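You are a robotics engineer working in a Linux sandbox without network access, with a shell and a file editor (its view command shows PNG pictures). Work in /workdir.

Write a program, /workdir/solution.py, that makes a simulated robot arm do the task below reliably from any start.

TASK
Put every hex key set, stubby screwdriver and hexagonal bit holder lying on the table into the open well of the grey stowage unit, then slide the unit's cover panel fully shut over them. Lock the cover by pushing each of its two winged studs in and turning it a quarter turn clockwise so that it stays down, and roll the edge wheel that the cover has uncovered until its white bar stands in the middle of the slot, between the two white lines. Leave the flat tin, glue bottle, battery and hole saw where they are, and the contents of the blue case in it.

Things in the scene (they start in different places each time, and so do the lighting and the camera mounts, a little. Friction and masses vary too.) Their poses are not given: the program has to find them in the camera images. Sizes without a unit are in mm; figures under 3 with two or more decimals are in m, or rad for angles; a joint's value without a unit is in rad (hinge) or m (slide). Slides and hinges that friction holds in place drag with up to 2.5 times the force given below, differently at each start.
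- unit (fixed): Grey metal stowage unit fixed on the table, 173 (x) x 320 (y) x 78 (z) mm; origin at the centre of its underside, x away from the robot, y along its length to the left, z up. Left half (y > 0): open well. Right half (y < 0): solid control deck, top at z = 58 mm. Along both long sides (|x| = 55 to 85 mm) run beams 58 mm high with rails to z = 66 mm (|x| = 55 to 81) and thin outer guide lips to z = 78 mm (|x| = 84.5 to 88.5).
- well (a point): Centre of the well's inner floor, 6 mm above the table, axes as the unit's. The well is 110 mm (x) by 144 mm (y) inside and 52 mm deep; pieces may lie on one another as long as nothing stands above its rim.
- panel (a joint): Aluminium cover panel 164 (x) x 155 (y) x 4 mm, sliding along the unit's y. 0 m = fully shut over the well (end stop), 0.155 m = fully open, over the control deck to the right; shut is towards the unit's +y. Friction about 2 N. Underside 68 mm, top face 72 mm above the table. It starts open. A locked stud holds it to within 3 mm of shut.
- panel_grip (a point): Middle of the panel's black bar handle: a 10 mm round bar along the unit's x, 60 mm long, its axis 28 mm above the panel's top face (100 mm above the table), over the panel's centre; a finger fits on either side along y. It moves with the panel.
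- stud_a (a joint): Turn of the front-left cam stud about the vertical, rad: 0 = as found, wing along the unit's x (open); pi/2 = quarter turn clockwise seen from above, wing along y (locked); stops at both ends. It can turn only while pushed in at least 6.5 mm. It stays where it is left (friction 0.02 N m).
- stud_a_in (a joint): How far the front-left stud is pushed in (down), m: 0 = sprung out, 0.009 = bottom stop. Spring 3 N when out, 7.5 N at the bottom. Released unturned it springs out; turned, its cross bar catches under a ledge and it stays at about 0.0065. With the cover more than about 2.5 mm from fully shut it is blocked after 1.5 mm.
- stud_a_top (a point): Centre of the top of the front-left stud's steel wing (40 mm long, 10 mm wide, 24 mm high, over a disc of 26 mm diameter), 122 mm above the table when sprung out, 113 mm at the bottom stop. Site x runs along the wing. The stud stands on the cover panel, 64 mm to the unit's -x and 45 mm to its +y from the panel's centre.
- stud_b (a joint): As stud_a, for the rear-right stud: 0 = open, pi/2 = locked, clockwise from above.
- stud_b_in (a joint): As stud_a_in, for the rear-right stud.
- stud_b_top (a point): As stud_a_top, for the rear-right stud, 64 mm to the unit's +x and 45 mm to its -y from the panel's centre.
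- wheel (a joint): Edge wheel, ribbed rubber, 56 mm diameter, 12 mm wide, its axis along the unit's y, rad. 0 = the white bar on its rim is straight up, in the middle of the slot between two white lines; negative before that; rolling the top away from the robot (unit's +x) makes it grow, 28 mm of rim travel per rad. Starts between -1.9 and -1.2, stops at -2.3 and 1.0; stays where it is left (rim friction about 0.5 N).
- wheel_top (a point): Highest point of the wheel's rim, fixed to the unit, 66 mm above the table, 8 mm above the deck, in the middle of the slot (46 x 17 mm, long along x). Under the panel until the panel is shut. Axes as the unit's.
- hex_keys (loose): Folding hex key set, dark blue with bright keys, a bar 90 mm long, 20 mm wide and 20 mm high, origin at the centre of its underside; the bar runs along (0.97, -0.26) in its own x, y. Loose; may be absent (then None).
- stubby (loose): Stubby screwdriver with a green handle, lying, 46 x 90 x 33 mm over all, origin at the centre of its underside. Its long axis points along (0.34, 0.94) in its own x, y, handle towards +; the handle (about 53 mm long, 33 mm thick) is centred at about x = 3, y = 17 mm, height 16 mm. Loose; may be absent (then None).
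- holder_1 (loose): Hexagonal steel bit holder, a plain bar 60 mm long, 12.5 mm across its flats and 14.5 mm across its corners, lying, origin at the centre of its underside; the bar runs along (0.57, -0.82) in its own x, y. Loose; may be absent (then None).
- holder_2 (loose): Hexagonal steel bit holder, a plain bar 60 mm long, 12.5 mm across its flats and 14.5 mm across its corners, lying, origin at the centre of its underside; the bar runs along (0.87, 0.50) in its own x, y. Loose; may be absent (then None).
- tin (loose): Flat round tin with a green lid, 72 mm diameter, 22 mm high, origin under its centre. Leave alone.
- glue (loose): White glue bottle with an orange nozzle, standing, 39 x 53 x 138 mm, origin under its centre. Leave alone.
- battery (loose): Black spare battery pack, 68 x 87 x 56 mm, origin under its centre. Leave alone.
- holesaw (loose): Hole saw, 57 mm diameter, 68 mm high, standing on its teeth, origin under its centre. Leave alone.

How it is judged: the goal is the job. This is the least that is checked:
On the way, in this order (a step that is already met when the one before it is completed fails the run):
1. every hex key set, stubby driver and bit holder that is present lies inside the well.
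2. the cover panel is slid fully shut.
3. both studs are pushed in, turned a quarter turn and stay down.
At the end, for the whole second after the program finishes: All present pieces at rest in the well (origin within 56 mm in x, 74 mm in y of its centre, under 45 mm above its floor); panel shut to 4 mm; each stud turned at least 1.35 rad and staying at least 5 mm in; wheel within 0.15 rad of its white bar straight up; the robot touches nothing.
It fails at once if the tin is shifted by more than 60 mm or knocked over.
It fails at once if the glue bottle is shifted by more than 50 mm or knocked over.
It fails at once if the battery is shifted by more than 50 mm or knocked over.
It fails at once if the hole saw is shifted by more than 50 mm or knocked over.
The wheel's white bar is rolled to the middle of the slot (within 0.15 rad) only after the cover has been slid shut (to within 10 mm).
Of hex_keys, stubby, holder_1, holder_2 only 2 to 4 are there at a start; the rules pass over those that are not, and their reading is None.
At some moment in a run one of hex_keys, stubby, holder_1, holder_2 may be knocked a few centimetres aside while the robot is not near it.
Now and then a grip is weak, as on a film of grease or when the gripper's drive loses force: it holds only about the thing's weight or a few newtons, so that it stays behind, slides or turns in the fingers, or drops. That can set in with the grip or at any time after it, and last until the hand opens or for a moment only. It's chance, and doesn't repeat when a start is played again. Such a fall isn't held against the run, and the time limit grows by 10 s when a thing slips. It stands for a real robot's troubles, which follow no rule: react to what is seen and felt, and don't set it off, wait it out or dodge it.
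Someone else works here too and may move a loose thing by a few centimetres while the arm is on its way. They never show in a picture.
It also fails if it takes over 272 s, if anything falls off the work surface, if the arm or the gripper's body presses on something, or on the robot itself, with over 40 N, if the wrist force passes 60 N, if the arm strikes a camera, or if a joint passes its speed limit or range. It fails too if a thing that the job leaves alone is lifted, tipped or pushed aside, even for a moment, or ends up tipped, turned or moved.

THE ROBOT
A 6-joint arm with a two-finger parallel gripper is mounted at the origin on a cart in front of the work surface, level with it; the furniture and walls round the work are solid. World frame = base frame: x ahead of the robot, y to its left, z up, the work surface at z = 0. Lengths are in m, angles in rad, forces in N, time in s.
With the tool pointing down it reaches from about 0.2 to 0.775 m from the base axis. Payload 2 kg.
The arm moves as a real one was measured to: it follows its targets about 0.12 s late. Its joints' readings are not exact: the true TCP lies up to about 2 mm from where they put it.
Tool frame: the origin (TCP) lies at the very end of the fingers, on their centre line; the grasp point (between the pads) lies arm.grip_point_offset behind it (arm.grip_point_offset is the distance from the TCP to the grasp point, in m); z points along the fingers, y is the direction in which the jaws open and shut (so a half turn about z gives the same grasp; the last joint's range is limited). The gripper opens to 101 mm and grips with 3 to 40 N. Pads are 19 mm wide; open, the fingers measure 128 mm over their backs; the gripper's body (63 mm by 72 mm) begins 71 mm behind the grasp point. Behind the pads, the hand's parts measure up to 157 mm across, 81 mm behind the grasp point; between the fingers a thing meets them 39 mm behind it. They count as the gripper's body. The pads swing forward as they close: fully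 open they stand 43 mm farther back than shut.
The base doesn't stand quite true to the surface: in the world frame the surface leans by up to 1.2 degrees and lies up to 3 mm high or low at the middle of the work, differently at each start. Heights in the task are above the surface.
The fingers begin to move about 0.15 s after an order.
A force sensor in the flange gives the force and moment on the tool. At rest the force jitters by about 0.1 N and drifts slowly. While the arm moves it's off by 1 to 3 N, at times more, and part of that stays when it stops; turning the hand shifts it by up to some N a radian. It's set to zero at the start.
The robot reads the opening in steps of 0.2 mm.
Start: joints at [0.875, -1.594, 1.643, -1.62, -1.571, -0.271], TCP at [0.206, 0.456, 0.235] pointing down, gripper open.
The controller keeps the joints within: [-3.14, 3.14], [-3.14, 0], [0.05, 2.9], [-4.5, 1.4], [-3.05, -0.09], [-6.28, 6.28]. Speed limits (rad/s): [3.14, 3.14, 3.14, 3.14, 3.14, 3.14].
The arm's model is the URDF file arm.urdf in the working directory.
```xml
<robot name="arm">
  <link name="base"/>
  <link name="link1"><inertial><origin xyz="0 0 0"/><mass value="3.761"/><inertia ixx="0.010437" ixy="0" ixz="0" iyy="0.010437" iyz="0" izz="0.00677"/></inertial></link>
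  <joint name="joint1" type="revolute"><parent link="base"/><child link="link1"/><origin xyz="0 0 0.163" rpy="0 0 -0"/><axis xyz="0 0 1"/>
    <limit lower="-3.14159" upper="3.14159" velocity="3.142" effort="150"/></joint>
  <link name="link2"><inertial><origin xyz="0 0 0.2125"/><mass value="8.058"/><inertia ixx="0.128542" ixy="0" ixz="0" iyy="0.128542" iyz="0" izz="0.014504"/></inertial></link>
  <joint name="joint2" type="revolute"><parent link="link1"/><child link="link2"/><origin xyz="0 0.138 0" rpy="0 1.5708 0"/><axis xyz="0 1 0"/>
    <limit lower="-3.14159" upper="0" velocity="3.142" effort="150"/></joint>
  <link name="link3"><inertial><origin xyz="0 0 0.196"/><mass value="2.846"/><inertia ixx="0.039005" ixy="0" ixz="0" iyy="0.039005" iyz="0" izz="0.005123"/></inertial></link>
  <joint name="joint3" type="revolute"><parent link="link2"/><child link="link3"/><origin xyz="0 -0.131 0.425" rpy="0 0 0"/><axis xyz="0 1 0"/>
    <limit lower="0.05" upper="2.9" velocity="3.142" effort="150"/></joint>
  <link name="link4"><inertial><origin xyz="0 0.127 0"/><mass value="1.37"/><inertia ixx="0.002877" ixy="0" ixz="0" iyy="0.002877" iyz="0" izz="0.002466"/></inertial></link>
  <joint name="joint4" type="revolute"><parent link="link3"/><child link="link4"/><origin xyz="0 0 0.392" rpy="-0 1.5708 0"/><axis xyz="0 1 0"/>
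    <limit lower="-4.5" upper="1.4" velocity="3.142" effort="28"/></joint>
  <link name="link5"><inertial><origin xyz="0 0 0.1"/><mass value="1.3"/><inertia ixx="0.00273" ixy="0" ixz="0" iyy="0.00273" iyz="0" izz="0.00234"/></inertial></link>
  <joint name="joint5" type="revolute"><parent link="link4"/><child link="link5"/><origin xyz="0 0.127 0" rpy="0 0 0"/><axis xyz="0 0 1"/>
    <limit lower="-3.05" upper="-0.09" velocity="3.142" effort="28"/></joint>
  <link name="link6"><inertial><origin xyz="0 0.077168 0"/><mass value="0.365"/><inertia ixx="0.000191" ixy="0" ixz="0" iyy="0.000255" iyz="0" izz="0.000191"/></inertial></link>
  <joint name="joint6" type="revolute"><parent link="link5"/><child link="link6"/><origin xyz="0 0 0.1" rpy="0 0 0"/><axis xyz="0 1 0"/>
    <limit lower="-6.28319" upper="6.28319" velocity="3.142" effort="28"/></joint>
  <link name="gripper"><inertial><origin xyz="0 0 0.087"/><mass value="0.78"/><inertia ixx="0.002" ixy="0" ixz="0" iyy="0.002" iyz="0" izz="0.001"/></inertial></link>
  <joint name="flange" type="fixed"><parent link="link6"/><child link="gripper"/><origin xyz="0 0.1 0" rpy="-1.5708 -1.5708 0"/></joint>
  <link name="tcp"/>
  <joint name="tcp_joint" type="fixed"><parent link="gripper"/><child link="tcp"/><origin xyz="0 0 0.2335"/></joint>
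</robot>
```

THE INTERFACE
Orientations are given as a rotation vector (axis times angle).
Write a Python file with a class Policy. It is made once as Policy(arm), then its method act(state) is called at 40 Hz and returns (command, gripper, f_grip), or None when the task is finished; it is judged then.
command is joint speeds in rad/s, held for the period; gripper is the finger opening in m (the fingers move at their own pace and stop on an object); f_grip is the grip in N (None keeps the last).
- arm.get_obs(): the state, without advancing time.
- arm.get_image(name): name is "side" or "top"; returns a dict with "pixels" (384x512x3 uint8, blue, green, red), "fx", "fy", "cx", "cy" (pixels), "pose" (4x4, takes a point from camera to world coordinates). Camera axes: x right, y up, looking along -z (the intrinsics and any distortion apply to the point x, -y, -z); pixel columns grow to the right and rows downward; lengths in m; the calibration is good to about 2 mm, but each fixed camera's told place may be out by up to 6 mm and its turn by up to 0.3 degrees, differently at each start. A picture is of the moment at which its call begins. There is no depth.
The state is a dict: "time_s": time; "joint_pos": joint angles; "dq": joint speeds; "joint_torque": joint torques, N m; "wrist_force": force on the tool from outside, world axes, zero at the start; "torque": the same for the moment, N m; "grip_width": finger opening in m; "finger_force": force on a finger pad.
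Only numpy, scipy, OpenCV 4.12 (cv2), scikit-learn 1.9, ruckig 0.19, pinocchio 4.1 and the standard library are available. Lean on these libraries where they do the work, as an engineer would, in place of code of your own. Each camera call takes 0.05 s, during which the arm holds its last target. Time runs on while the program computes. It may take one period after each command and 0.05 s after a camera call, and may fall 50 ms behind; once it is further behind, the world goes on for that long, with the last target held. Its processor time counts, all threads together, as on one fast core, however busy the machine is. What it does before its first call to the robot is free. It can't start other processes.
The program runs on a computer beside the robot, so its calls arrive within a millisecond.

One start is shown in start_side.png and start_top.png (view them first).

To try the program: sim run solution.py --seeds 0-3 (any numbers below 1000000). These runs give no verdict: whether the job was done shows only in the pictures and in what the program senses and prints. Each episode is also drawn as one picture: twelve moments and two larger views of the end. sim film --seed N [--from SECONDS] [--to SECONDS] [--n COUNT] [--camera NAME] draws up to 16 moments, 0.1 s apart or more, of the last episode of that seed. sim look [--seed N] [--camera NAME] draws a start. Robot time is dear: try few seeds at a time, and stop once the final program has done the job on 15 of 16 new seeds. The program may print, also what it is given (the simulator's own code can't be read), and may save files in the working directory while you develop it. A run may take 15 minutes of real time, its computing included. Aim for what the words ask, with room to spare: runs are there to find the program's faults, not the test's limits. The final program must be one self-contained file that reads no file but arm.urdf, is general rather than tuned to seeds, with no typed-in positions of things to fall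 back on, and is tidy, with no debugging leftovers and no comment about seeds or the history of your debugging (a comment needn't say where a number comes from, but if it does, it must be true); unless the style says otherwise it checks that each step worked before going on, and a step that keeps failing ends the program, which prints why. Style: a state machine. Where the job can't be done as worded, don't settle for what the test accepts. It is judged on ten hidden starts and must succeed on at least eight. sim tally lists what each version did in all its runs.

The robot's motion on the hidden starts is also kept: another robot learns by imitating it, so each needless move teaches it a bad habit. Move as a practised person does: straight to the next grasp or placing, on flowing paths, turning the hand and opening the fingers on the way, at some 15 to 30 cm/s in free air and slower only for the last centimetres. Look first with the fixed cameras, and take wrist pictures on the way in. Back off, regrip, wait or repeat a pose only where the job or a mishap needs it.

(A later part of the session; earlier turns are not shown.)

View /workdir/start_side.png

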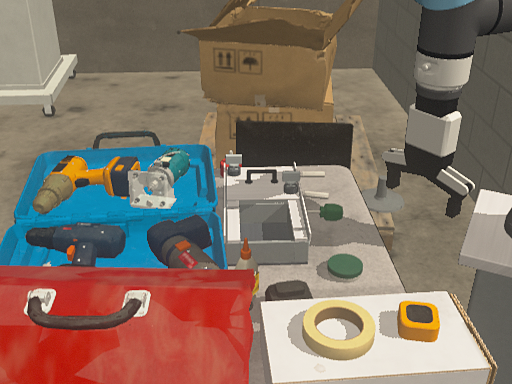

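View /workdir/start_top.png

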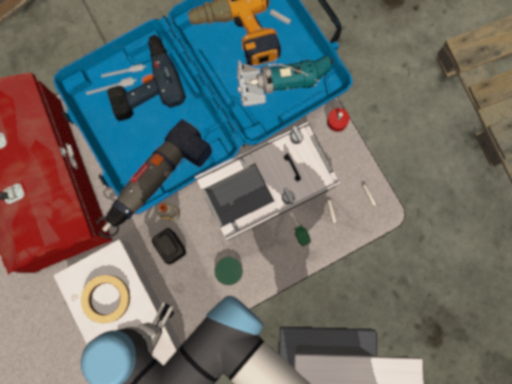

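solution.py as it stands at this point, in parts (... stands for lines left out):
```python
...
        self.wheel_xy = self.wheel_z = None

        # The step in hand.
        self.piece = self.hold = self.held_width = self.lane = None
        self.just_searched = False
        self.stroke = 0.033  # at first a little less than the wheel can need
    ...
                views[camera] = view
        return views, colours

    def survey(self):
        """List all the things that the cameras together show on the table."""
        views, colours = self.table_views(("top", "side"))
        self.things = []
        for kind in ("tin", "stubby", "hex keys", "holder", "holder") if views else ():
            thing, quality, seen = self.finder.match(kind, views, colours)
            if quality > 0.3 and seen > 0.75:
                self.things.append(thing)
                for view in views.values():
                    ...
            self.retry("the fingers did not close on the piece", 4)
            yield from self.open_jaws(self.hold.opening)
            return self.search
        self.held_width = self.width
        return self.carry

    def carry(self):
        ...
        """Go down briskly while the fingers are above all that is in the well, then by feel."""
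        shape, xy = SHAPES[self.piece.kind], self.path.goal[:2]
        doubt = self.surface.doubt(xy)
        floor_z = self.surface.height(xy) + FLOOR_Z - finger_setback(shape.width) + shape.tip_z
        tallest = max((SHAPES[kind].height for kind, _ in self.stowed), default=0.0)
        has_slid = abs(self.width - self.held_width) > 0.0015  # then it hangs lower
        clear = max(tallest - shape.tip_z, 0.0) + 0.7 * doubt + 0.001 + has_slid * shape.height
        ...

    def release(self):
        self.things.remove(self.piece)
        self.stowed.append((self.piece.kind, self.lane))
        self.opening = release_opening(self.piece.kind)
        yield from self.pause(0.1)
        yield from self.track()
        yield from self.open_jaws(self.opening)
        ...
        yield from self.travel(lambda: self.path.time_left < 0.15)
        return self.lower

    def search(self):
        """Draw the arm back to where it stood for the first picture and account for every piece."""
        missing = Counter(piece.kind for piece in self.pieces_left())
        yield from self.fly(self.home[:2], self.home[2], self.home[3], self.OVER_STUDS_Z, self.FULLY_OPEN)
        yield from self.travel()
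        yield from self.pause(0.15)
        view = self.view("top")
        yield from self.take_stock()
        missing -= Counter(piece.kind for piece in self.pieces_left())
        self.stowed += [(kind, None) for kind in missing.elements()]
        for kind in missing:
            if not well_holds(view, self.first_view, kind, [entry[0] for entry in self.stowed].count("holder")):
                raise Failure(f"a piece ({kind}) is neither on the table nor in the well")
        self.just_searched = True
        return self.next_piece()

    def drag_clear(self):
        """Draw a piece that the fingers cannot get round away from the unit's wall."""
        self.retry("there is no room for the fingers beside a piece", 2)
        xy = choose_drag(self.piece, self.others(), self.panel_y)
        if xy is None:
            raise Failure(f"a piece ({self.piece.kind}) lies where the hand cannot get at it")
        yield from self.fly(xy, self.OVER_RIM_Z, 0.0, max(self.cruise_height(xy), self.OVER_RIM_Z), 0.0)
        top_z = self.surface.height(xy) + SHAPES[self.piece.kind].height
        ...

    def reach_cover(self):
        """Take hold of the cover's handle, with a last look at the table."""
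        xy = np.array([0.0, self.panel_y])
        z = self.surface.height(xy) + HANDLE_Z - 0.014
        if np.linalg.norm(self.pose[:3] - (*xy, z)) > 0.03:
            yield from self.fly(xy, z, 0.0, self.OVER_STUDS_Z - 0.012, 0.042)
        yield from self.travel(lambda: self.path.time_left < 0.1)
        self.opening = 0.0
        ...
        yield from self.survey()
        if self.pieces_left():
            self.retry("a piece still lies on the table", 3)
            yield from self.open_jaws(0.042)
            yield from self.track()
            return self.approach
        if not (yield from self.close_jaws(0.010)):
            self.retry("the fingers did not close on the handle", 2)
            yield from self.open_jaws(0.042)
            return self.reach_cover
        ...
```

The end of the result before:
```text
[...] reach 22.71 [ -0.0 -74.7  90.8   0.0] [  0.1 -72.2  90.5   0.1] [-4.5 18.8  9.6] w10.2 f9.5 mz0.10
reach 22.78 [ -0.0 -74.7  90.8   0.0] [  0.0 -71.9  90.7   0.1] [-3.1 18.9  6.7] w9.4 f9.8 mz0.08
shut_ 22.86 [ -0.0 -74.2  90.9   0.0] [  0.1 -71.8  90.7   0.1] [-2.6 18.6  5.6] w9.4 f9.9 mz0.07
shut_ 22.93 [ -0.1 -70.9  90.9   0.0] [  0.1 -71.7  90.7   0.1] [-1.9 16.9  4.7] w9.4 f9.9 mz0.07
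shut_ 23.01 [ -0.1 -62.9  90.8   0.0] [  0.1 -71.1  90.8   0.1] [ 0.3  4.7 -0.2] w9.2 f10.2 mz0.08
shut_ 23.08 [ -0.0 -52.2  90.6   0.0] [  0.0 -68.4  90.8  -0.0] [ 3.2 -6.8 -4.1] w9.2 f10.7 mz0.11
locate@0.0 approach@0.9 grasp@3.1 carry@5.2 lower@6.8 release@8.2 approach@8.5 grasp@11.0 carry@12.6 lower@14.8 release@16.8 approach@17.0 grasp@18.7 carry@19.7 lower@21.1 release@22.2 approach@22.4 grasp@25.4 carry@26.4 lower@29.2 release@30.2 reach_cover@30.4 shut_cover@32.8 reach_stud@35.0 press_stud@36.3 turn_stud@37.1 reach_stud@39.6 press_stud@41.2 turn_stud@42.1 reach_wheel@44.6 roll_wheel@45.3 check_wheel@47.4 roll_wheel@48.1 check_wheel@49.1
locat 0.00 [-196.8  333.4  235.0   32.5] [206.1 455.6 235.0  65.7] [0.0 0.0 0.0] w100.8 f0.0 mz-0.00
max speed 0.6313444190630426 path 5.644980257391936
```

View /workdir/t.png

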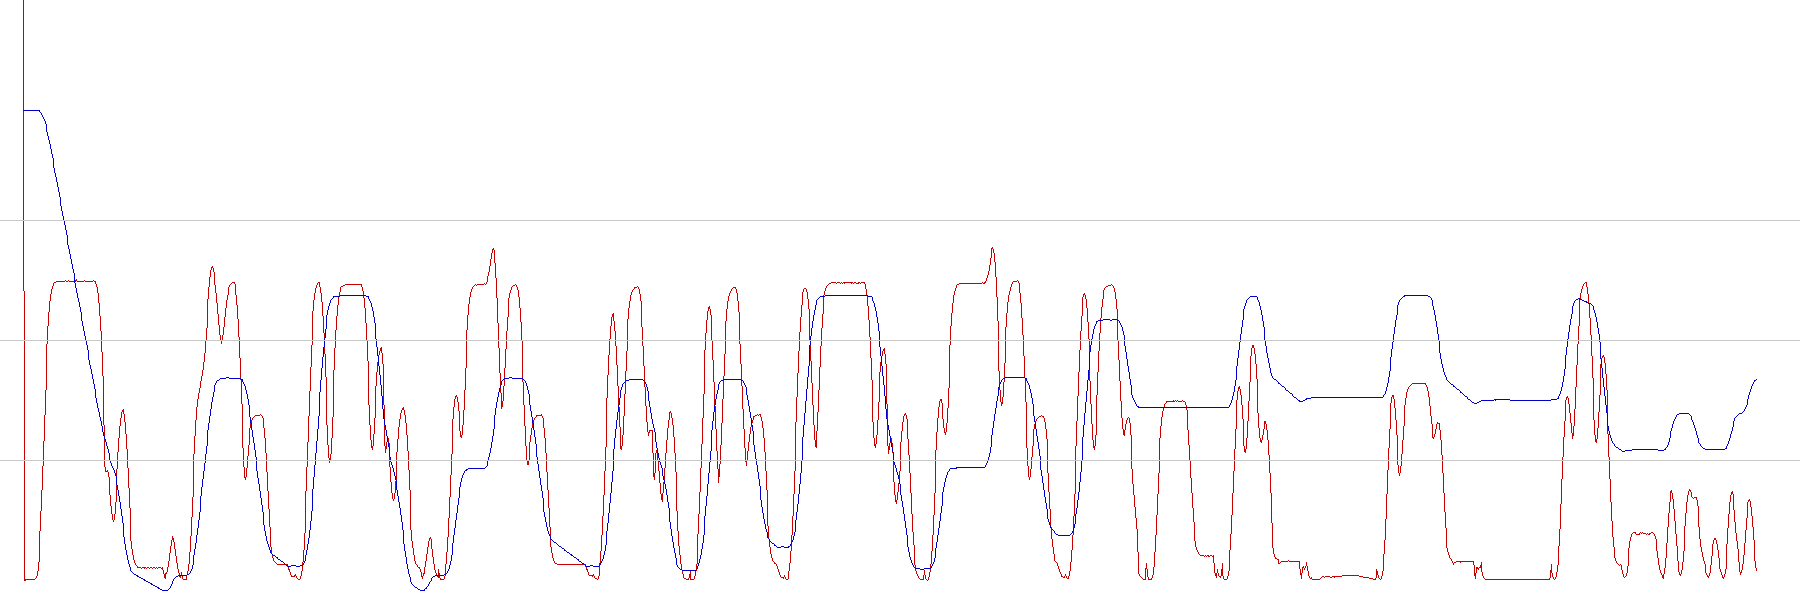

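```bash
cd /workdir; python3 - <<'E'
s=open('src/e_policy.py').read()
s=s.replace('''        floor_z = self.surface.height(xy) + FLOOR_Z - finger_setback(shape.width) + shape.tip_z
''','''        floor_z = self.grasp_z - self.surface.height(self.hold.xy) + self.surface.height(xy) + FLOOR_Z
''')
s=s.replace("        self.held_width = self.width\n","        self.held_width, self.grasp_z = self.width, self.pose[2]\n").replace("self.held_width = self.lane = None","self.held_width = self.grasp_z = self.lane = None")
s=s.replace("    def survey(self):","    def survey(self, least_seen=0.75):").replace("seen > 0.75:","seen > least_seen:")
a=s.index('    def search(self)'); b=s.index('    def drag_clear')
s=s[:a]+'''    def search(self):
        """Draw the arm back to where it stood for the first picture and take stock again."""
        def count():
            return sum(thing.kind == self.piece.kind for thing in self.things)

        expected = count()
        yield from self.fly(self.home[:2], self.home[2], self.home[3], self.OVER_STUDS_Z, self.FULLY_OPEN)
        yield from self.travel()
        yield from self.pause(0.15)
        yield from self.take_stock()
        if self.held_width and count() < expected:  # the piece that was in the hand is not on the table
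            holders = [kind for kind, _ in self.stowed + [(self.piece.kind, None)]].count("holder")
            if well_holds(self.view("top"), self.first_view, self.piece.kind, holders):
                self.stowed.append((self.piece.kind, None))
            else:
                yield from self.survey(least_seen=0.45)  # it may show in the side camera only
                if count() < expected:
                    raise Failure(f"a dropped piece ({self.piece.kind}) is neither on the table nor in the well")
        self.held_width, self.just_searched = None, True
        return self.next_piece()

'''+s[b:]
s=s.replace('''        self.stowed.append((self.piece.kind, self.lane))
''','''        self.stowed.append((self.piece.kind, self.lane))
        self.held_width = None
''')
s=s.replace('''        xy = np.array([0.0, self.panel_y])
''','''        lead = 0.004 if self.panel_y < 0 else 0.0  # so that closing cannot force it against its open stop
        xy = self.unit_error + (0.0, self.panel_y + lead)
''').replace("0.012, 0.042)","0.012, 0.046)").replace("open_jaws(0.042)","open_jaws(0.046)")
open('src/e_policy.py','w').write(s)
E
cat src/[a-e]_*.py > solution.py; awk 'length>120{print FILENAME": "FNR": "length}' solution.py; wc -l solution.py; sed -n '/^class Bump/,$p' solution.py
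```

```bash
cd /workdir; sed -n '/^def body_points/,/^class Kinematics/p' src/b_vision.py; sed -n '/^def release_opening/,$p' src/d_motion.py
```

```text
1401 solution.py
class Bump(Exception):
    """The hand met something on a move that should have been free."""


class Policy:
    """Each state is a generator that yields once per control period and returns the next state.

    locate
    approach -> grasp -> carry -> lower -> release     for each piece
    reach_cover -> shut_cover
    reach_stud -> press_stud -> turn_stud              for each stud
    reach_wheel -> roll_wheel -> check_wheel           until the bar is in the middle

    Mishaps lead through find_dropped, change_lane, search, drag_clear, ease_cover or back_off.
    """

    HOVER_Z, OVER_RIM_Z, OVER_STUDS_Z = 0.055, 0.100, 0.142  # fingertip heights for travelling
    LEAVING = 40.0  # the force limit while the hand draws away from a contact
    BUMPED = "the hand bumped into something in state "
    GRIP, FULLY_OPEN = 12.0, 0.101

    def __init__(self, arm):
        cv2.setNumThreads(1)
        self.arm = arm
        self.kinematics = Kinematics()
        self.tries = Counter()
        self.machine = self.run()

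        # The hand: what is sensed and what is ordered.
        self.state = self.pose = self.force = None
        self.bias = ForceBias(0.0)
        self.path = self.home = self.joint_target = None
        self.opening = self.FULLY_OPEN

        # The scene.
        self.unit = self.shifts = self.panel_y = self.surface = self.finder = self.first_view = None
        self.unit_error = np.zeros(2)  # where the hand finds the unit, less where the cameras did
        self.things = []  # on the table
        self.stowed = []  # (kind, lane) of the pieces in the well; lane is None if one fell in
        self.studs = list(STUDS)  # still to lock
        self.wheel_xy = self.wheel_z = None

        # The step in hand.
        self.piece = self.hold = self.held_width = self.grasp_z = self.lane = None
        self.just_searched = False
        self.stroke = 0.033  # at first a little less than the wheel can need

    def act(self, state):
        self.sense(state)
        try:
            next(self.machine)
        except StopIteration:
            return None
        except Failure as failure:
            print(f"Giving up at {state['time_s']:.1f} s: {failure}")
            return None
        target = self.kinematics.solve(self.path.advance(), self.joint_target)
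        speeds = np.clip((target - self.joint_target) / DT, -2.6, 2.6)
        self.joint_target = self.joint_target + speeds * DT
        return speeds, self.opening, self.GRIP

    def sense(self, state):
        self.state = state
        self.pose = self.kinematics.pose(np.array(state["joint_pos"]))
        self.force = self.kinematics.frame.rotation.T @ state["wrist_force"] - self.bias.at(self.pose[3])

    @property
    def width(self):
        return self.state["grip_width"]

    def run(self):
        step = self.locate
        while step:
            try:
                step = yield from step()
            except Bump:
                step = yield from self.back_off(step)

    def retry(self, trouble, limit):
        """Note a step that went wrong, and give up once it has done so more than `limit` times."""
        self.tries[trouble] += 1
        if self.tries[trouble] > limit:
            raise Failure(f"{trouble} ({limit + 1} times)")
        print(f"{self.state['time_s']:.1f} s: {trouble}")

    # ---- moving and feeling --------------------------------------------------------------------

    def travel(self, until=lambda: False, limit=12.0):
        """Follow the path to its end, or until a condition holds."""
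        while self.path.legs and not until():
            if np.linalg.norm(self.force) > limit:
                self.path.stop_at(self.pose)
                raise Bump
            if self.pose[2] > self.HOVER_Z and np.linalg.norm(self.force) < 5:
                self.bias.learn(self.pose[3], self.force + self.bias.at(self.pose[3]))
            yield

    def pause(self, seconds, until=lambda: False):
        for _ in range(round(seconds / DT)):
            if until():
                return
            yield

    def fly(self, xy, z, yaw, cruise_z, opening):
        """Start a hop up, across and down with rounded corners; returns as the descent begins."""
        if self.path.goal[2] < cruise_z:
            self.path.go(z=cruise_z)
        yield from self.travel(lambda: self.path.pose[2] > cruise_z - 0.025, limit=self.LEAVING)
        self.path.go(xy, max(z, cruise_z), yaw)
        self.opening = opening
        yield from self.travel(lambda: self.path.way_left < 0.030)
        self.path.go(z=z, speed=0.2)

    def cruise_height(self, xy):
        """The height at which the empty hand can go straight from where it is to xy."""
        line = np.linspace(self.path.goal[:2], xy, 30)
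        fittings = np.array([*STUDS, (-0.03, 0), (0.03, 0)]) + (0, self.panel_y)
        if np.linalg.norm(line[:, None] - fittings, axis=-1).min() < 0.058:
            return self.OVER_STUDS_Z
        return self.OVER_RIM_Z if distance_to_unit(line).min() < 0.025 else self.HOVER_Z + 0.015

    def feel_down(self, lowest, speed, force, abort=lambda: False):
        """Let the path finish, then creep down; says whether the force rose above height `lowest`."""
        yield from self.travel(lambda: self.path.time_left <= 2 * DT or self.force[2] > force + 2 or abort())
        while self.force[2] < force:
            if self.path.pose[2] < lowest or abort():
                return False
            self.path.shift(z=-speed * DT)
            yield
        self.path.stop_at(np.r_[self.path.pose[:2], self.pose[2], self.path.pose[3]])
        return True

    def rub(self, xy):
        """Move the fingertips to xy under a light, steady load; returns the greatest height on the way."""
        self.path.shift(z=-0.0004)
        self.path.go(xy, speed=0.04)
        highest = -np.inf
        for _ in range(round(self.path.time_left / DT) + 3):
            self.path.shift(z=2.5e-4 * DT * (self.force[2] - 8))
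            highest = max(highest, self.pose[2])
            yield
        return highest

    def close_jaws(self, expected):
        """Close until the fingers stop; says whether they did so on something of the expected width."""
        self.opening = 0.0
        widths = []
        for _ in range(round(1.5 / DT)):
            widths.append(self.width)
            if len(widths) > 9 and widths[-3] - widths[-1] < 0.0005:
                break
            if self.force[2] > 12:  # the fingers swing forward as they close
                self.path.shift(z=0.0003)
            yield
        return abs(self.width - expected) < 0.003

    def open_jaws(self, opening):
        self.opening = opening
        yield from self.pause(0.8, until=lambda: self.width > opening - 0.005)

    # ---- looking -------------------------------------------------------------------------------

    def view(self, camera):
        """A new picture, in the unit's frame, with the arm masked out."""
        state = self.arm.get_obs()
        view = View(self.arm.get_image(camera), self.unit, self.shifts[camera])
        self.kinematics.hide_arm(view, np.array(state["joint_pos"]), state["grip_width"])
        return view

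    def table_views(self, cameras):
        views, colours = {}, {}
        for camera in cameras:
            view = self.view(camera)
            view.confine(self.finder.area)
            hide_unit(view, self.panel_y)
            colours[camera] = table_colours(view)
            if colours[camera]:
                views[camera] = view
        return views, colours

    def survey(self, least_seen=0.75):
        """List all the things that the cameras together show on the table."""
        views, colours = self.table_views(("top", "side"))
        self.things = []
        for kind in ("tin", "stubby", "hex keys", "holder", "holder") if views else ():
            thing, quality, seen = self.finder.match(kind, views, colours)
            if quality > 0.3 and seen > least_seen:
                self.things.append(thing)
                for view in views.values():
                    hide_thing(view, thing)
            yield

    def track(self):
        """Follow known things that have moved, with the side camera; returns those it has lost."""
        views, colours = self.table_views(("side",))
        lost = []
        for thing in sorted(self.things if views else (),
                            key=lambda t: (list(SHAPES).index(t.kind), t is not self.piece)):
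            match, quality, seen = self.finder.match(thing.kind, views, colours, thing, 0.085)
            found = quality > 0.3 and seen > 0.15
            if not thing.surveyed:
                thing.surveyed = (replace(thing), match) if found else (replace(thing),)
            elif found and not all(differs(match, pose) for pose in thing.surveyed):
                thing.xy, thing.angle = thing.surveyed[0].xy, thing.surveyed[0].angle
            elif found and seen > 0.3:
                thing.xy, thing.angle = match.xy, match.angle
            elif self.finder.shows(thing, views["side"]) > 0.45:
                lost.append(thing)
            hide_thing(views["side"], thing)
            yield
        return lost

    def take_stock(self):
        """Survey the table, and note how the side camera alone sees each thing where it lies."""
        yield from self.survey()
        for thing in self.things:
            if thing.kind in ("tin", "stubby"):
                self.finder.make_filters("side", thing.kind, thing.xy)
        yield from self.track()

    # ---- states: stowing the pieces ------------------------------------------------------------

    def pieces_left(self):
        return sorted((thing for thing in self.things if thing.kind != "tin"),
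                      key=lambda t: (STOWING_ORDER.index(t.kind), np.linalg.norm(t.xy - self.pose[:2])))

    def next_piece(self):
        return self.approach if self.pieces_left() else self.reach_cover

    def others(self):
        return [thing for thing in self.things if thing is not self.piece]

    def plan_grasp(self):
        self.hold = choose_grasp(self.piece, self.others(), self.panel_y)

    def dropped(self):
        return self.width < self.held_width - 0.006

    def locate(self):
        """Find the unit, the table and the things on it."""
        images = {camera: self.arm.get_image(camera) for camera in ("top", "side")}
        self.unit, self.panel_y, self.shifts = find_unit(images)
        rim = self.unit @ (0, 0, PANEL_Z, 1)
        yaw = np.arctan2(self.unit[1, 0], self.unit[0, 0])
        self.kinematics.frame = pin.SE3(transform((rim[0], rim[1], 0), (yaw, 0, 0)))
        self.surface = Surface(self.unit[2, 3], self.kinematics.frame.rotation.T @ self.unit[:3, 2])
        self.joint_target = np.array(self.state["joint_pos"])
        self.home = self.kinematics.pose(self.joint_target)
        self.path, self.bias = Path(self.home), ForceBias(self.home[3])

        views = {camera: View(image, self.unit, self.shifts[camera]) for camera, image in images.items()}
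        self.first_view = views["top"]
        self.finder = Finder(views, find_table(views["top"]))
        yield from self.take_stock()
        if not self.pieces_left():
            raise Failure("no piece to stow is in sight")
        return self.approach

    def approach(self):
        """Go over the next piece, looking on the way in whether it is still there."""
        self.piece = self.pieces_left()[0]
        self.plan_grasp()
        if self.hold.room < 0.002:
            return self.drag_clear
        xy = self.hold.xy
        hover_z = self.OVER_RIM_Z - 0.010 if distance_to_unit(xy) < 0.035 else self.HOVER_Z
        yield from self.fly(xy, hover_z, self.hold.yaw, self.cruise_height(xy), self.hold.opening)
        yield from self.travel(lambda: self.path.time_left < 0.3)
        if self.piece in (yield from self.track()) and not self.just_searched:
            self.retry("a piece is not where it was", 4)
            return self.search
        self.just_searched = False
        self.plan_grasp()
        if self.hold.room < 0.002:
            return self.drag_clear
        self.opening = self.hold.opening
        self.path.go(self.hold.xy, yaw=self.hold.yaw)
        yield from self.travel(lambda: self.path.way_left < 0.008 and self.path.time_left < 0.2)
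        return self.grasp

    def grasp(self):
        """Descend round the piece, feeling for the table if its height is in doubt, and close."""
        shape, xy = SHAPES[self.piece.kind], self.hold.xy
        doubt, setback = self.surface.doubt(xy), finger_setback(self.opening)
        must_touch, speed = doubt > shape.tip_z, 0.018 if self.hold.tight else 0.15
        if must_touch:
            table_z = self.surface.height(xy) - setback
            self.path.go(z=table_z + doubt, speed=speed)
            if not (yield from self.feel_down(table_z - doubt - 0.008, 0.010, 3.5)):
                raise Failure("the table is not where it should be")
            if self.pose[2] > table_z + doubt + 0.003:
                raise Bump
            self.surface.learn(xy, self.pose[2] + setback)
            self.path.shift(z=0.0005)
        self.path.go(z=self.surface.height(xy) + shape.tip_z - finger_setback(shape.width),
                     speed=0.15 if must_touch else speed)
        if must_touch:
            yield from self.pause(0.1)
        else:
            yield from self.travel(lambda: self.path.time_left < 0.1)
        if not (yield from self.close_jaws(shape.width)):
            self.retry("the fingers did not close on the piece", 4)
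            yield from self.open_jaws(self.hold.opening)
            return self.search
        self.held_width, self.grasp_z = self.width, self.pose[2]
        return self.carry

    def carry(self):
        """Go low along the table until level with a free lane of the well, then up over the rail."""
        shape, start = SHAPES[self.piece.kind], self.path.goal
        table_z = self.surface.height(start[:2])
        along_table, bumps = start[1] < WELL_Y - 0.055, self.tries[self.BUMPED + "carry"]
        table_z += 0.045 * min(bumps, 1)  # after a collision, keep higher
        self.path.go(z=table_z + (self.HOVER_Z if along_table else self.OVER_RIM_Z))
        yield
        waiting = [piece.kind for piece in self.pieces_left() if piece is not self.piece]
        self.lane = choose_lane([self.piece.kind] + waiting, self.stowed)
        place = np.array([-self.hold.middle, WELL_Y + self.lane])

        def reached(condition):
            yield from self.travel(lambda: self.dropped() or condition())
            return not self.dropped()

        if along_table and (yield from reached(lambda: self.path.pose[2] > table_z + 0.025)):
            clear_x = place[0] - UNIT_HALF[0] - (shape.back + shape.front) / 2 - 0.020
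            self.path.go((min(start[0], clear_x), start[1]))
            if (yield from reached(lambda: self.path.way_left < 0.020)):
                self.path.go((min(start[0], clear_x), place[1]), yaw=0.0)
            if (yield from reached(lambda: self.path.way_left < 0.12)):
                self.path.go(z=table_z + self.OVER_RIM_Z)
        if (yield from reached(lambda: self.path.pose[2] > table_z + 0.080 and self.path.way_left < 0.06)):
            self.path.go(place, yaw=0.0)
        return self.lower if (yield from reached(lambda: self.path.way_left < 0.020)) else self.find_dropped

    def lower(self):
        """Go down briskly while the fingers are above all that is in the well, then by feel."""
        shape, xy = SHAPES[self.piece.kind], self.path.goal[:2]
        doubt = self.surface.doubt(xy)
        floor_z = self.grasp_z - self.surface.height(self.hold.xy) + self.surface.height(xy) + FLOOR_Z
        tallest = max((SHAPES[kind].height for kind, _ in self.stowed), default=0.0)
        has_slid = abs(self.width - self.held_width) > 0.0015  # then it hangs lower
        clear = max(tallest - shape.tip_z, 0.0) + 0.7 * doubt + 0.001 + has_slid * shape.height
        lowest = release_height(self.piece.kind, self.lane, []) + 0.012 * self.tries[self.BUMPED + "lower"]
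        self.path.go(z=floor_z + max(lowest, clear), speed=0.14)
        touched = yield from self.feel_down(floor_z + (lowest or -doubt - 0.002), 0.013, 4.0, abort=self.dropped)
        if self.dropped():
            self.path.stop_at(self.pose)
            return self.find_dropped
        rest = self.pose[2] - floor_z
        if touched and not self.stowed and not has_slid and abs(rest) < doubt:
            self.surface.learn(xy, self.surface.height(xy) + rest)
        if not touched or rest + shape.height < WELL_DEPTH - 0.002:
            return self.release
        self.retry("a piece met something before it was below the rim", 4)
        if self.stowed and rest < 0.030 and not self.tries["lane changes"]:
            return self.change_lane
        yield from self.open_jaws(release_opening(self.piece.kind))
        return self.search

    def release(self):
        self.things.remove(self.piece)
        self.stowed.append((self.piece.kind, self.lane))
        self.held_width = None
        self.opening = release_opening(self.piece.kind)
        yield from self.pause(0.1)
        yield from self.track()
        yield from self.open_jaws(self.opening)
        return self.next_piece()

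    # ---- states: mishaps -----------------------------------------------------------------------

    def find_dropped(self):
        """Look for a piece that left the fingers, first below the place where it did."""
        self.retry("a piece slipped from the fingers", 8)
        self.piece.xy, self.piece.angle = self.pose[:2], self.piece.angle + self.pose[3] - self.hold.yaw
        if distance_to_unit(self.piece.xy) < 0 and self.pose[2] < DECK_Z - 0.015:  # it was below the rim
            return self.release
        if distance_to_unit(self.piece.xy) < 0.02:
            return self.search
        self.opening = self.hold.opening
        yield from self.travel()
        yield from self.pause(0.15)
        return self.search if self.piece in (yield from self.track()) else self.approach

    def change_lane(self):
        """The tallest stowed piece must have shifted into this lane: take another."""
        self.tries["lane changes"] += 1
        self.stowed.sort(key=lambda entry: SHAPES[entry[0]].height)
        self.stowed[-1] = self.stowed[-1][0], self.lane
        self.path.go(z=self.pose[2] + 0.025)
        yield from self.travel(lambda: self.path.time_left < 0.15, limit=self.LEAVING)
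        self.lane = choose_lane([self.piece.kind], self.stowed)
        self.path.go((self.path.goal[0], WELL_Y + self.lane))
        yield from self.travel(lambda: self.path.time_left < 0.15)
        return self.lower

    def search(self):
        """Draw the arm back to where it stood for the first picture and take stock again."""
        def count():
            return sum(thing.kind == self.piece.kind for thing in self.things)

        expected = count()
        yield from self.fly(self.home[:2], self.home[2], self.home[3], self.OVER_STUDS_Z, self.FULLY_OPEN)
        yield from self.travel()
        yield from self.pause(0.15)
        yield from self.take_stock()
        if self.held_width and count() < expected:  # the piece that was in the hand is not on the table
            holders = [kind for kind, _ in self.stowed + [(self.piece.kind, None)]].count("holder")
            if well_holds(self.view("top"), self.first_view, self.piece.kind, holders):
                self.stowed.append((self.piece.kind, None))
            else:
                yield from self.survey(least_seen=0.45)  # it may show in the side camera only
                if count() < expected:
                    raise Failure(f"a dropped piece ({self.piece.kind}) is neither on the table nor in the well")
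        self.held_width, self.just_searched = None, True
        return self.next_piece()

    def drag_clear(self):
        """Draw a piece that the fingers cannot get round away from the unit's wall."""
        self.retry("there is no room for the fingers beside a piece", 2)
        xy = choose_drag(self.piece, self.others(), self.panel_y)
        if xy is None:
            raise Failure(f"a piece ({self.piece.kind}) lies where the hand cannot get at it")
        yield from self.fly(xy, self.OVER_RIM_Z, 0.0, max(self.cruise_height(xy), self.OVER_RIM_Z), 0.0)
        top_z = self.surface.height(xy) + SHAPES[self.piece.kind].height
        yield from self.travel()
        self.path.go(z=top_z + 0.006, speed=0.025)
        if (yield from self.feel_down(top_z - 0.008, 0.010, 3.5)):
            yield from self.rub(xy + DRAG)
        return self.search

    def ease_cover(self):
        """Draw the blocked cover back a little, so that what is in its way can settle."""
        self.retry("the cover is blocked", 2)
        yield from self.pause(0.3)
        self.panel_y = max(self.pose[1] - 0.025, WELL_Y - PANEL_TRAVEL + 0.012)
        self.path.go((self.path.goal[0], self.panel_y), speed=0.06)
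        yield from self.travel(limit=self.LEAVING)
        yield from self.pause(0.3)
        return self.shut_cover

    def back_off(self, interrupted):
        """Rise clear after a collision; returns the state to go on from."""
        self.retry(self.BUMPED + interrupted.__name__, 2)
        self.path.go(z=self.pose[2] + 0.03, speed=0.1)
        yield from self.travel(limit=np.inf)
        return {self.approach: self.search, self.grasp: self.search, self.drag_clear: self.search,
                self.lower: self.carry, self.change_lane: self.carry, self.ease_cover: self.reach_cover,
                self.press_stud: self.reach_stud, self.turn_stud: self.reach_stud,
                self.roll_wheel: self.reach_wheel}.get(interrupted, interrupted)

    # ---- states: the cover ---------------------------------------------------------------------

    def reach_cover(self):
        """Take hold of the cover's handle, with a last look at the table."""
        lead = 0.004 if self.panel_y < 0 else 0.0  # so that closing cannot force it against its open stop
        xy = self.unit_error + (0.0, self.panel_y + lead)
        z = self.surface.height(xy) + HANDLE_Z - 0.014
        if np.linalg.norm(self.pose[:3] - (*xy, z)) > 0.03:
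            yield from self.fly(xy, z, 0.0, self.OVER_STUDS_Z - 0.012, 0.046)
        yield from self.travel(lambda: self.path.time_left < 0.1)
        self.opening = 0.0
        yield
        yield from self.survey()
        if self.pieces_left():
            self.retry("a piece still lies on the table", 3)
            yield from self.open_jaws(0.046)
            yield from self.track()
            return self.approach
        if not (yield from self.close_jaws(0.010)):
            self.retry("the fingers did not close on the handle", 2)
            yield from self.open_jaws(0.046)
            return self.reach_cover
        return self.shut_cover

    def shut_cover(self):
        """Slide the cover to its end stop, giving way to its guides."""
        lean = self.surface.height((0, WELL_Y)) - self.surface.height((0, self.panel_y))
        self.path.go((self.path.goal[0], max(WELL_Y - 0.013, self.panel_y)), self.path.goal[2] + lean,
                     speed=0.04 if self.tries["the cover is blocked"] else 0.15)
        while -self.force[1] < (14 if self.path.legs else 10):
            if self.width > 0.015:
                return (yield from self.regrip_cover())
            if self.pose[1] > WELL_Y + 0.02:
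                raise Failure("the cover does not reach its stop")
            creep = 0.02 if self.path.time_left < 0.15 else 0.0
            self.path.shift(*(DT * np.array([2e-4 * self.force[0], creep, 2e-4 * self.force[2]])))
            yield
        stop_y = self.pose[1] - (self.width - 0.008) / 2
        self.path.stop_at(np.r_[self.path.pose[0], self.pose[1] + 0.0003, self.path.pose[2:]])
        if stop_y < WELL_Y - 0.013:
            return self.ease_cover
        self.panel_y, self.unit_error[1] = WELL_Y, stop_y - WELL_Y
        yield from self.open_jaws(0.024)
        return self.reach_stud

    def regrip_cover(self):
        """The handle has prised the fingers apart: centre them on it again."""
        self.retry("the grip on the handle gave way", 4)
        self.path.stop_at(self.pose)
        yield from self.pause(0.25)
        self.panel_y = self.pose[1] - max(self.width - 0.010, 0.0) / 2
        yield from self.open_jaws(max(self.width, 0.024) + 0.008)
        self.path.go((self.path.goal[0], self.panel_y))
        return self.reach_cover

    # ---- states: the studs ---------------------------------------------------------------------

    def stud_xy(self):
        return self.studs[0] + (0, WELL_Y) + self.unit_error

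    def reach_stud(self):
        """Come down over the next stud with its wing between the fingers."""
        xy = self.stud_xy()
        yield from self.fly(xy, self.surface.height(xy) + STUD_DISC_Z + 0.002, 0.0, self.OVER_STUDS_Z, 0.027)
        yield from self.travel(lambda: self.path.pose[2] < STUD_TOP_Z - 0.004)
        self.opening = 0.017
        yield from self.travel(lambda: self.path.time_left < 0.1)
        if self.wheel_xy is None:
            self.wheel_xy = find_wheel(self.view("top"))
        return self.press_stud

    def press_stud(self):
        """Push the stud's disc down to its bottom stop with the fingertips."""
        xy = self.stud_xy()
        bottom_z = self.surface.height(xy) + STUD_DISC_Z - STUD_TRAVEL
        if not (yield from self.feel_down(bottom_z - 0.010, 0.016, 11.5)):
            raise Failure("there is no stud under the fingers")
        tips_z = self.pose[2] + finger_setback(self.width)
        if tips_z > bottom_z + max(self.surface.doubt(xy), 0.005) and not self.tries["a stud does not go in"]:
            self.retry("a stud does not go in", 1)
            return self.reach_cover
        self.surface.learn(xy, tips_z - STUD_DISC_Z + STUD_TRAVEL)
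        return self.turn_stud

    def turn_stud(self):
        """Grip the wing and turn it to its stop, letting the stud's axis lead the hand."""
        if not (yield from self.close_jaws(0.010)):
            return (yield from self.regrip_stud())
        start, firm_width = self.pose, min(self.width, 0.010)
        self.path.go(yaw=-np.pi / 2 - 0.03, speed=0.2)
        for _ in range(round((self.path.time_left + 0.15) / DT)):
            self.path.shift(*(6e-4 * DT * self.force[:2]))
            yield
            if self.width > firm_width + 0.002:
                return (yield from self.regrip_stud())
        if abs(start[3]) < 0.1:  # the jaws centre the hand across the wing: in y before, in x after
            self.unit_error += (self.pose[0], start[1]) - self.stud_xy()

        yield from self.open_jaws(0.021)
        bottom_z = self.pose[2]
        self.path.go(z=self.OVER_STUDS_Z)
        yield from self.travel(lambda: self.pose[2] > bottom_z + 0.0045, limit=self.LEAVING)
        if self.state["finger_force"] > 0.8:
            self.retry("a stud follows the fingers up", 2)
            self.path.stop_at(self.pose)
            self.opening = 0.017
            return self.press_stud
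        self.studs.pop(0)
        return self.reach_stud if self.studs else self.reach_wheel

    def regrip_stud(self):
        """The wing has prised the fingers apart: turn back to it and press again."""
        self.retry("a stud's wing did not follow the hand", 4)
        self.path.stop_at(np.r_[self.path.pose[:3], self.pose[3]])
        yield from self.pause(0.2)
        lag = np.clip((self.width - 0.0095) / 0.017, 0.0, 0.8)
        yield from self.open_jaws(max(self.width, 0.016) + 0.006)
        self.path.go(yaw=min(self.pose[3] + lag, 0.0))
        yield from self.travel(limit=self.LEAVING)
        self.opening = 0.017
        yield from self.pause(0.3)
        return self.press_stud

    # ---- states: the wheel ---------------------------------------------------------------------

    def stroke_end(self, sign):
        return self.wheel_xy + self.unit_error + (sign * self.stroke / 2, 0)

    def reach_wheel(self):
        if self.wheel_xy is None:
            raise Failure("the wheel is not in sight on the deck")
        xy = self.stroke_end(-1)
        self.wheel_z = self.surface.height(xy) + WHEEL_TOP_Z
        z = self.wheel_z + min(self.surface.doubt(xy), 0.003)
        yield from self.fly(xy, z, -np.pi / 2, self.OVER_STUDS_Z - 0.005, 0.0)
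        return self.roll_wheel

    def roll_wheel(self):
        """Draw the flat of the closed fingertips over the wheel's rim."""
        if not (yield from self.feel_down(self.wheel_z - 0.006, 0.012, 3.5)):
            raise Failure("there is no wheel under the fingers")
        self.wheel_z = yield from self.rub(self.stroke_end(1))
        return self.check_wheel

    def check_wheel(self):
        """Lift the fingers to see the white bar, and set up another stroke if it needs one."""
        self.path.go(z=self.wheel_z + 0.018)
        yield from self.travel(limit=self.LEAVING)
        angle = read_wheel(self.view("side"), self.wheel_xy)
        if angle is not None and abs(angle) < 0.06:
            self.path.go(z=self.wheel_z + 0.035)
            yield from self.travel()
            yield from self.pause(0.1)
            return None
        self.tries["wheel strokes"] += 1
        if self.tries["wheel strokes"] > 6:
            raise Failure("the wheel's white bar does not come to the middle")
        self.stroke = 0.020 if angle is None else -angle * WHEEL_RADIUS
        self.path.go(self.stroke_end(-1))
        yield from self.travel(lambda: self.path.way_left < 0.015)
        self.path.go(z=self.wheel_z + 0.001)
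        return self.roll_wheel
```

```text
def body_points(kind):
    """Points whose convex hull is a thing's main body."""
    shape = SHAPES[kind]
    circle = heading(np.arange(12) * np.pi / 6).T
    if kind == "tin":
        return np.array([(*point, z) for point in circle * shape.back for z in (0.010, shape.height)])
    if kind == "hex keys":
        return box((-shape.back, shape.back), (-shape.width / 2, shape.width / 2), (0, shape.height))
    sections = ((-shape.back, 1.0), (shape.back, 1.0))
    if kind == "stubby":
        sections = ((-0.025, 0.8), (-0.019, 1.0), (0.014, 1.0), (shape.back, 0.6))
        circle = np.sign(circle) * abs(circle) ** 0.45  # the handle is a rounded square
    return np.array([(x, y * girth * shape.width / 2, (1 + z * girth) * shape.height / 2)
                     for x, girth in sections for y, z in circle])


def shaft_points():
    """Points whose convex hull is the stubby screwdriver's shaft."""
    shape = SHAPES["stubby"]
    return box((shape.back + 0.004, shape.front), (-0.0035, 0.0035), (0.015, 0.022))


def placed(points, xy, angle, z=0.0):
    return points @ Rotation.from_euler("z", angle).as_matrix().T + (*xy, z)


def hide_thing(view, thing):
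    footing = body_points(thing.kind) * (1, 1, 0)
    parts = [np.vstack([body_points(thing.kind), footing]) if thing.kind == "tin" else body_points(thing.kind)]
    for points in parts + [shaft_points()] * (thing.kind == "stubby"):
        view.hide(placed(points, thing.xy, thing.angle), 0.006)


def find_table(view):
    """Corners of the table's part in front of the unit, from its near edge and its right end."""
    step, corner = 0.002, np.array([-0.36, -0.42])
    log = cv2.log(view.pixels[..., 2].astype(np.float32) + 5)
    plan = cv2.GaussianBlur(view.plan(log, corner, 0, (200, 340), step), (0, 0), 1.5)

    def edge(axis, places, span):
        """(place, slope) of the line along which the plan brightens most steadily."""
        rise = np.clip(np.gradient(plan, axis=axis), -0.03, 0.03)
        place, slope, along = np.meshgrid(places, np.arange(-0.16, 0.161, 0.01), span, indexing="ij")
        points = np.array([place + slope * along, along])[::1 - 2 * axis]
        score = map_coordinates(rise, (points - corner[:, None, None, None]) / step, order=1).mean(axis=2)
        best = np.unravel_index(score.argmax(), score.shape)
        return place[best][0], slope[best][0]

    near_x, near_slope = edge(0, np.arange(-0.33, -0.19, step), np.linspace(-0.2, 0.12, 30))
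    end_y, end_slope = edge(1, np.arange(-0.39, -0.20, step), np.linspace(-0.2, -0.02, 20))
    left, back = end_y + 0.56, -0.04
    right = end_y + end_slope * near_x
    return np.array([(near_x + near_slope * left, left), (near_x + near_slope * right, right),
                     (back, end_y + end_slope * back), (back, left)])


def table_colours(view):
    """Per pixel, from 0 to 1: how green, how blue and how like bare steel it is against the table.

    The ratios of the colour channels are used, because shadows hardly change them.
    """
    log = cv2.GaussianBlur(cv2.log(view.pixels.astype(np.float32) + 5), (0, 0), 0.7)
    blue, green, red = cv2.split(log)
    strip = view.project(box(np.linspace(-0.22, -0.12, 12), np.linspace(-0.2, 0.2, 30), (0,)))
    strip = strip[view.sample(view.visible, strip) > 0.99]
    if len(strip) < 30:
        return None
    over_red, over_blue = green - red, green - blue
    over_red -= np.median(view.sample(over_red, strip))
    over_blue -= np.median(view.sample(over_blue, strip))
    lit = ramp(green, 3.3, 3.8)  # black has no reliable colour
    is_green = ramp(over_red, 0.08, 0.30) * ramp(over_blue, 0.0, 0.06)
    is_blue = ramp(-over_blue, 0.06, 0.20) * (over_red > 0)
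    tint = cv2.magnitude(np.maximum(over_red, 0), over_blue)
    glint = cv2.morphologyEx(green, cv2.MORPH_TOPHAT, np.ones((9, 9), np.uint8))
    is_steel = ramp(tint / 0.018 + np.minimum(glint / 0.2, 0.7), 0.4, 1.2) * lit
    return {"green": is_green, "blue": is_blue, "steel": is_steel * (1 - ramp(tint, 0.10, 0.16)),
            "steel or blue": np.maximum(is_blue, is_steel) * (1 - is_green)}


class Finder:
    """Finds lying things by sliding their silhouettes over plans made from the pictures."""

    STEP, SIZE = 0.0025, (128, 256)
    WEIGHT = {"top": 1.0, "side": 0.6}
    # For each kind, the colours it shows: (colour, filter that collects it, weight).
    CUES = {"tin": (("green", "outline", 1.0),),
            "stubby": (("green", "outline", 1.0), ("steel", "shaft", 0.3)),
            "hex keys": (("steel or blue", "outline", 0.95), ("blue", "body", 0.7)),
            "holder": (("steel", "outline", 1.0),)}

    def __init__(self, views, outline):
        """Search the table within an outline."""
        self.corner = (outline.min(axis=0) + outline.max(axis=0) - np.array(self.SIZE) * self.STEP) / 2
        self.cells = self.corner + np.moveaxis(np.indices(self.SIZE), 0, -1) * self.STEP
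        self.area = np.vstack([np.c_[outline, np.full(len(outline), z)] for z in (0, 0.035)])
        inside = np.zeros(self.SIZE, np.uint8)
        cv2.fillConvexPoly(inside, np.round((outline - self.corner) / self.STEP)[:, ::-1].astype(np.int32), 1)
        self.outside = (1 - cv2.erode(inside, np.ones((9, 9), np.uint8))).astype(np.float32)
        self.angles = {kind: np.radians(np.arange(0, span, 10)) for kind, span in
                       (("tin", 10), ("stubby", 360), ("hex keys", 180), ("holder", 180))}
        self.eyes = {camera: view.eye for camera, view in views.items()}
        self.filters = {}
        for camera, kind in product(views, SHAPES):
            self.make_filters(camera, kind, outline.mean(axis=0))

    def make_filters(self, camera, kind, xy):
        """Spectra, for every angle, of a thing's silhouette near xy, of a band round it and of its shaft."""
        slant = (xy - self.eyes[camera][:2]) / self.eyes[camera][2]

        def silhouette(points, angle):
            points = placed(points, (0, 0), angle, -SHAPES[kind].height / 2)
            cells = (points[:, :2] + np.outer(points[:, 2], slant)) / self.STEP + 32
            canvas = np.zeros((256, 256), np.uint8)
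            cv2.fillConvexPoly(canvas, cv2.convexHull(np.round(cells[:, ::-1] * 4 + 1.5).astype(np.int32)), 255)
            return cv2.resize(canvas, (64, 64), interpolation=cv2.INTER_AREA).astype(np.float32)

        def spectra(masks):
            padded = np.zeros((len(masks), *self.SIZE), np.float32)
            padded[:, :64, :64] = masks / masks.sum(axis=(1, 2), keepdims=True)
            return fft.rfft2(np.roll(padded, (-32, -32), axis=(1, 2))).conj()

        angles = self.angles[kind]
        bodies = np.array([silhouette(body_points(kind), angle) for angle in angles])
        bands = np.array([cv2.dilate(body, np.ones((7, 7), np.uint8)) - body for body in bodies])
        filters = {"body": spectra(bodies)}
        filters["outline"] = 2 * filters["body"] - spectra(bands)
        if kind == "stubby":
            filters["shaft"] = spectra(np.array([silhouette(shaft_points(), angle) for angle in angles]))
        self.filters[camera, kind] = filters

    def plan_spectrum(self, view, layer, kind):
        plan = view.plan(layer, self.corner, SHAPES[kind].height / 2, self.SIZE, self.STEP).astype(np.float32)
        return fft.rfft2(plan)

    def shows(self, thing, view):
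        """The share of a thing's length that the view would show."""
        shape = SHAPES[thing.kind]
        spine = box(np.linspace(-shape.back, shape.back, 9), (0,), (shape.height / 2,))
        return view.sample(view.visible, view.project(placed(spine, thing.xy, thing.angle))).mean()

    def match(self, kind, views, colours, near=None, radius=np.inf):
        """The best match as (thing, quality, share seen), favouring a thing's last known pose.

        Quality runs from -1 (bare background) to 1 (a perfect silhouette).
        """
        score, seen = 0, 0
        for camera, view in views.items():
            filters, visible = self.filters[camera, kind], view.visible.astype(np.float32)
            weight = np.float32(self.WEIGHT[camera])
            seen = seen + filters["body"] * (weight * self.plan_spectrum(view, visible, kind))
            for colour, part, share in self.CUES[kind]:
                spectrum = self.plan_spectrum(view, colours[camera][colour] * visible, kind)
                score = score + filters[part] * (np.float32(share) * weight * spectrum)
        score = fft.irfft2(score - seen, self.SIZE)
        angles = self.angles[kind]
        liking = score - 9 * self.outside
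        if near is not None:
            distance = np.linalg.norm(self.cells - near.xy, axis=-1).astype(np.float32)
            turn = abs(wrap(angles - near.angle, len(angles) * np.radians(10))).astype(np.float32)
            liking -= 0.5 * distance + 9 * (distance > radius) + 0.02 * turn[:, None, None]
            liking[turn < 0.2] += 0.07 * (distance < 0.007)  # it has moved only if that fits clearly better
        a, i, j = np.unravel_index(np.argmax(liking), score.shape)
        around = np.arange(-1, 2)
        xy = self.cells[i, j] + self.STEP * np.array([
            peak_offset(*score[a, :, j].take(i + around, mode="wrap")),
            peak_offset(*score[a, i].take(j + around, mode="wrap"))])
        angle = angles[a] + np.radians(10) * peak_offset(*score[:, i, j].take(a + around, mode="wrap"))
        share = float(fft.irfft2(seen[a], self.SIZE)[i, j])
        return Thing(kind, xy, wrap(angle)), float(score[a, i, j]) / max(share, 0.1), share


def find_wheel(view):
    """The wheel's (x, y): the middle of the dark bezel on the uncovered deck, or None."""
    step, corner, size, half = 0.0005, np.array([-0.054, -0.156]), (217, 301), np.array([80, 50])
    x, y = np.mgrid[-half[0]:half[0] + 1, -half[1]:half[1] + 1] * step
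    bezel = (abs(x) < 0.033) & (abs(y) < 0.0175)
    template = cv2.GaussianBlur((~bezel).astype(np.float32), (0, 0), 4)
    plan = view.plan(view.pixels[..., 1].astype(np.float32), corner, DECK_Z + 0.001, size, step)
    _, score, _, cell = cv2.minMaxLoc(cv2.matchTemplate(plan, template, cv2.TM_CCOEFF_NORMED))
    return corner + (cell[::-1] + half) * step if score > 0.4 else None


def bright_mark(view, lines, places, contrast):
    """The place of the brightest of some lines of points, or None if none stands out."""
    profile = view.sample(view.pixels[..., 2], view.project(lines)).mean(axis=1)
    profile -= np.median(profile)
    k = profile.argmax()
    if profile[k] < contrast:
        return None
    weights = np.maximum(profile - 0.3 * profile[k], 0) * (abs(places - places[k]) < 0.005)
    return float(weights @ places / weights.sum())


def read_wheel(view, wheel_xy):
    """The white bar's angle from the white lines, or None while the bar is under the deck."""
    xs = np.arange(-0.007, 0.0071, 0.0005)
    bezel = np.array([box((x,), (0.011, 0.0125, 0.014), (DECK_Z + 0.001,)) for x in xs]) + (*wheel_xy, 0)
    line_x = bright_mark(view, bezel, xs, 15) or 0.0
    angles = np.arange(-0.72, 0.721, 0.02)
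    rim = np.array([box((WHEEL_RADIUS * np.sin(angle),), np.linspace(0.001, 0.005, 5),
                        (WHEEL_RADIUS * (np.cos(angle) - 1),)) for angle in angles])
    # The line is only a pixel wide, so its reading is averaged with the bezel's.
    arc = bright_mark(view, rim + (wheel_xy[0] + 0.6 * line_x, wheel_xy[1], WHEEL_TOP_Z), WHEEL_RADIUS * angles, 25)
    return None if arc is None else arc / WHEEL_RADIUS


def well_holds(view, first_view, kind, holders):
    """Whether a piece of this kind has appeared in the well, where that many holders should now lie."""
    step = 0.002
    opening = box(*(np.arange(-half, half, step) for half in WELL_HALF), (DECK_Z,)) + (0, WELL_Y, 0)
    now, before = (np.array([v.sample(v.pixels[..., channel], v.project(opening)) for channel in range(3)])
                   for v in (view, first_view))
    changed = abs(now - before).max(axis=0) > 22
    blue, green, red = np.log((now + 5) / (before + 5))[:, changed]
    if kind == "stubby":
        return np.sum((green > red + 0.25) & (green > blue + 0.05)) * step ** 2 > 400e-6
    if kind == "hex keys" and np.sum(blue > np.maximum(green, red) + 0.08) * step ** 2 > 60e-6:
        return True
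    least = holders - 0.6 if kind == "holder" else 1.2 * holders + 1  # in holders' areas
    return changed.sum() * step ** 2 > least * 2 * SHAPES["holder"].back * SHAPES["holder"].width


def differs(match, thing):
    """Whether the side camera's match is further from a known pose than that camera's own error."""
    return abs(match.xy - thing.xy).max() > 0.009 or abs(wrap(match.angle - thing.angle, np.pi)) > 0.3


def hide_unit(view, panel_y):
    view.hide(box((-UNIT_HALF[0], UNIT_HALF[0]), (-UNIT_HALF[1], UNIT_HALF[1]), (0, LIP_Z)), 0.004)
    for stud in STUDS:
        hide_stud(view, stud + (0, panel_y))


def hide_stud(view, xy):
    view.hide(placed(box((-0.02, 0.02), (-0.015, 0.015), (PANEL_Z, STUD_TOP_Z)), xy, 0), 0.003)


def release_opening(kind):
    return SHAPES[kind].width + 0.008


def lane_distance(lane, other_lane):
    """A piece that fell into the well has no lane and may lie under any."""
    return 0.0 if other_lane is None else abs(lane - other_lane)


def release_height(kind, lane, stowed):
    """How high over the well's floor a piece must be let go, `lane` to the left of the well's middle,
    for the hand to clear the walls and the stowed pieces: a list of (kind, lane)."""
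    shape, opening = SHAPES[kind], release_opening(kind)
    height = 0.0
    for other, other_lane in stowed:
        gap = lane_distance(lane, other_lane) - SHAPES[other].width / 2
        if gap < shape.width / 2 + 0.002:
            height = max(height, SHAPES[other].height)
        elif gap < finger_reach(opening, 0) + 0.010:
            height = max(height, SHAPES[other].height - shape.tip_z)
    for side, rim in ((1, DECK_Z - FLOOR_Z), (-1, PANEL_Z - FLOOR_Z)):
        room = WELL_HALF[1] - side * lane - 0.008
        while height < rim and finger_reach(opening, rim - height - shape.tip_z) > room:
            height += 0.002
    return height


def choose_lane(kinds, stowed):
    """The lane for the first of the pieces still to stow that lets all of them be set down lowest."""
    def overlap(kind, lane, layout):
        return sum(max(0, (SHAPES[kind].width + SHAPES[other].width) / 2 + 0.006 - lane_distance(lane, other_lane))
                   for other, other_lane in layout)

    plans = [(0.0, list(stowed))]
    for kind in kinds:
        plans = [(cost + release_height(kind, lane, layout) + overlap(kind, lane, layout) - 0.01 * abs(lane),
                  layout + [(kind, lane)]) for cost, layout in plans for lane in np.arange(-0.030, 0.031, 0.005)]
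        plans = sorted(plans, key=lambda plan: plan[0])[:10]
    return plans[0][1][len(stowed)][1]
```

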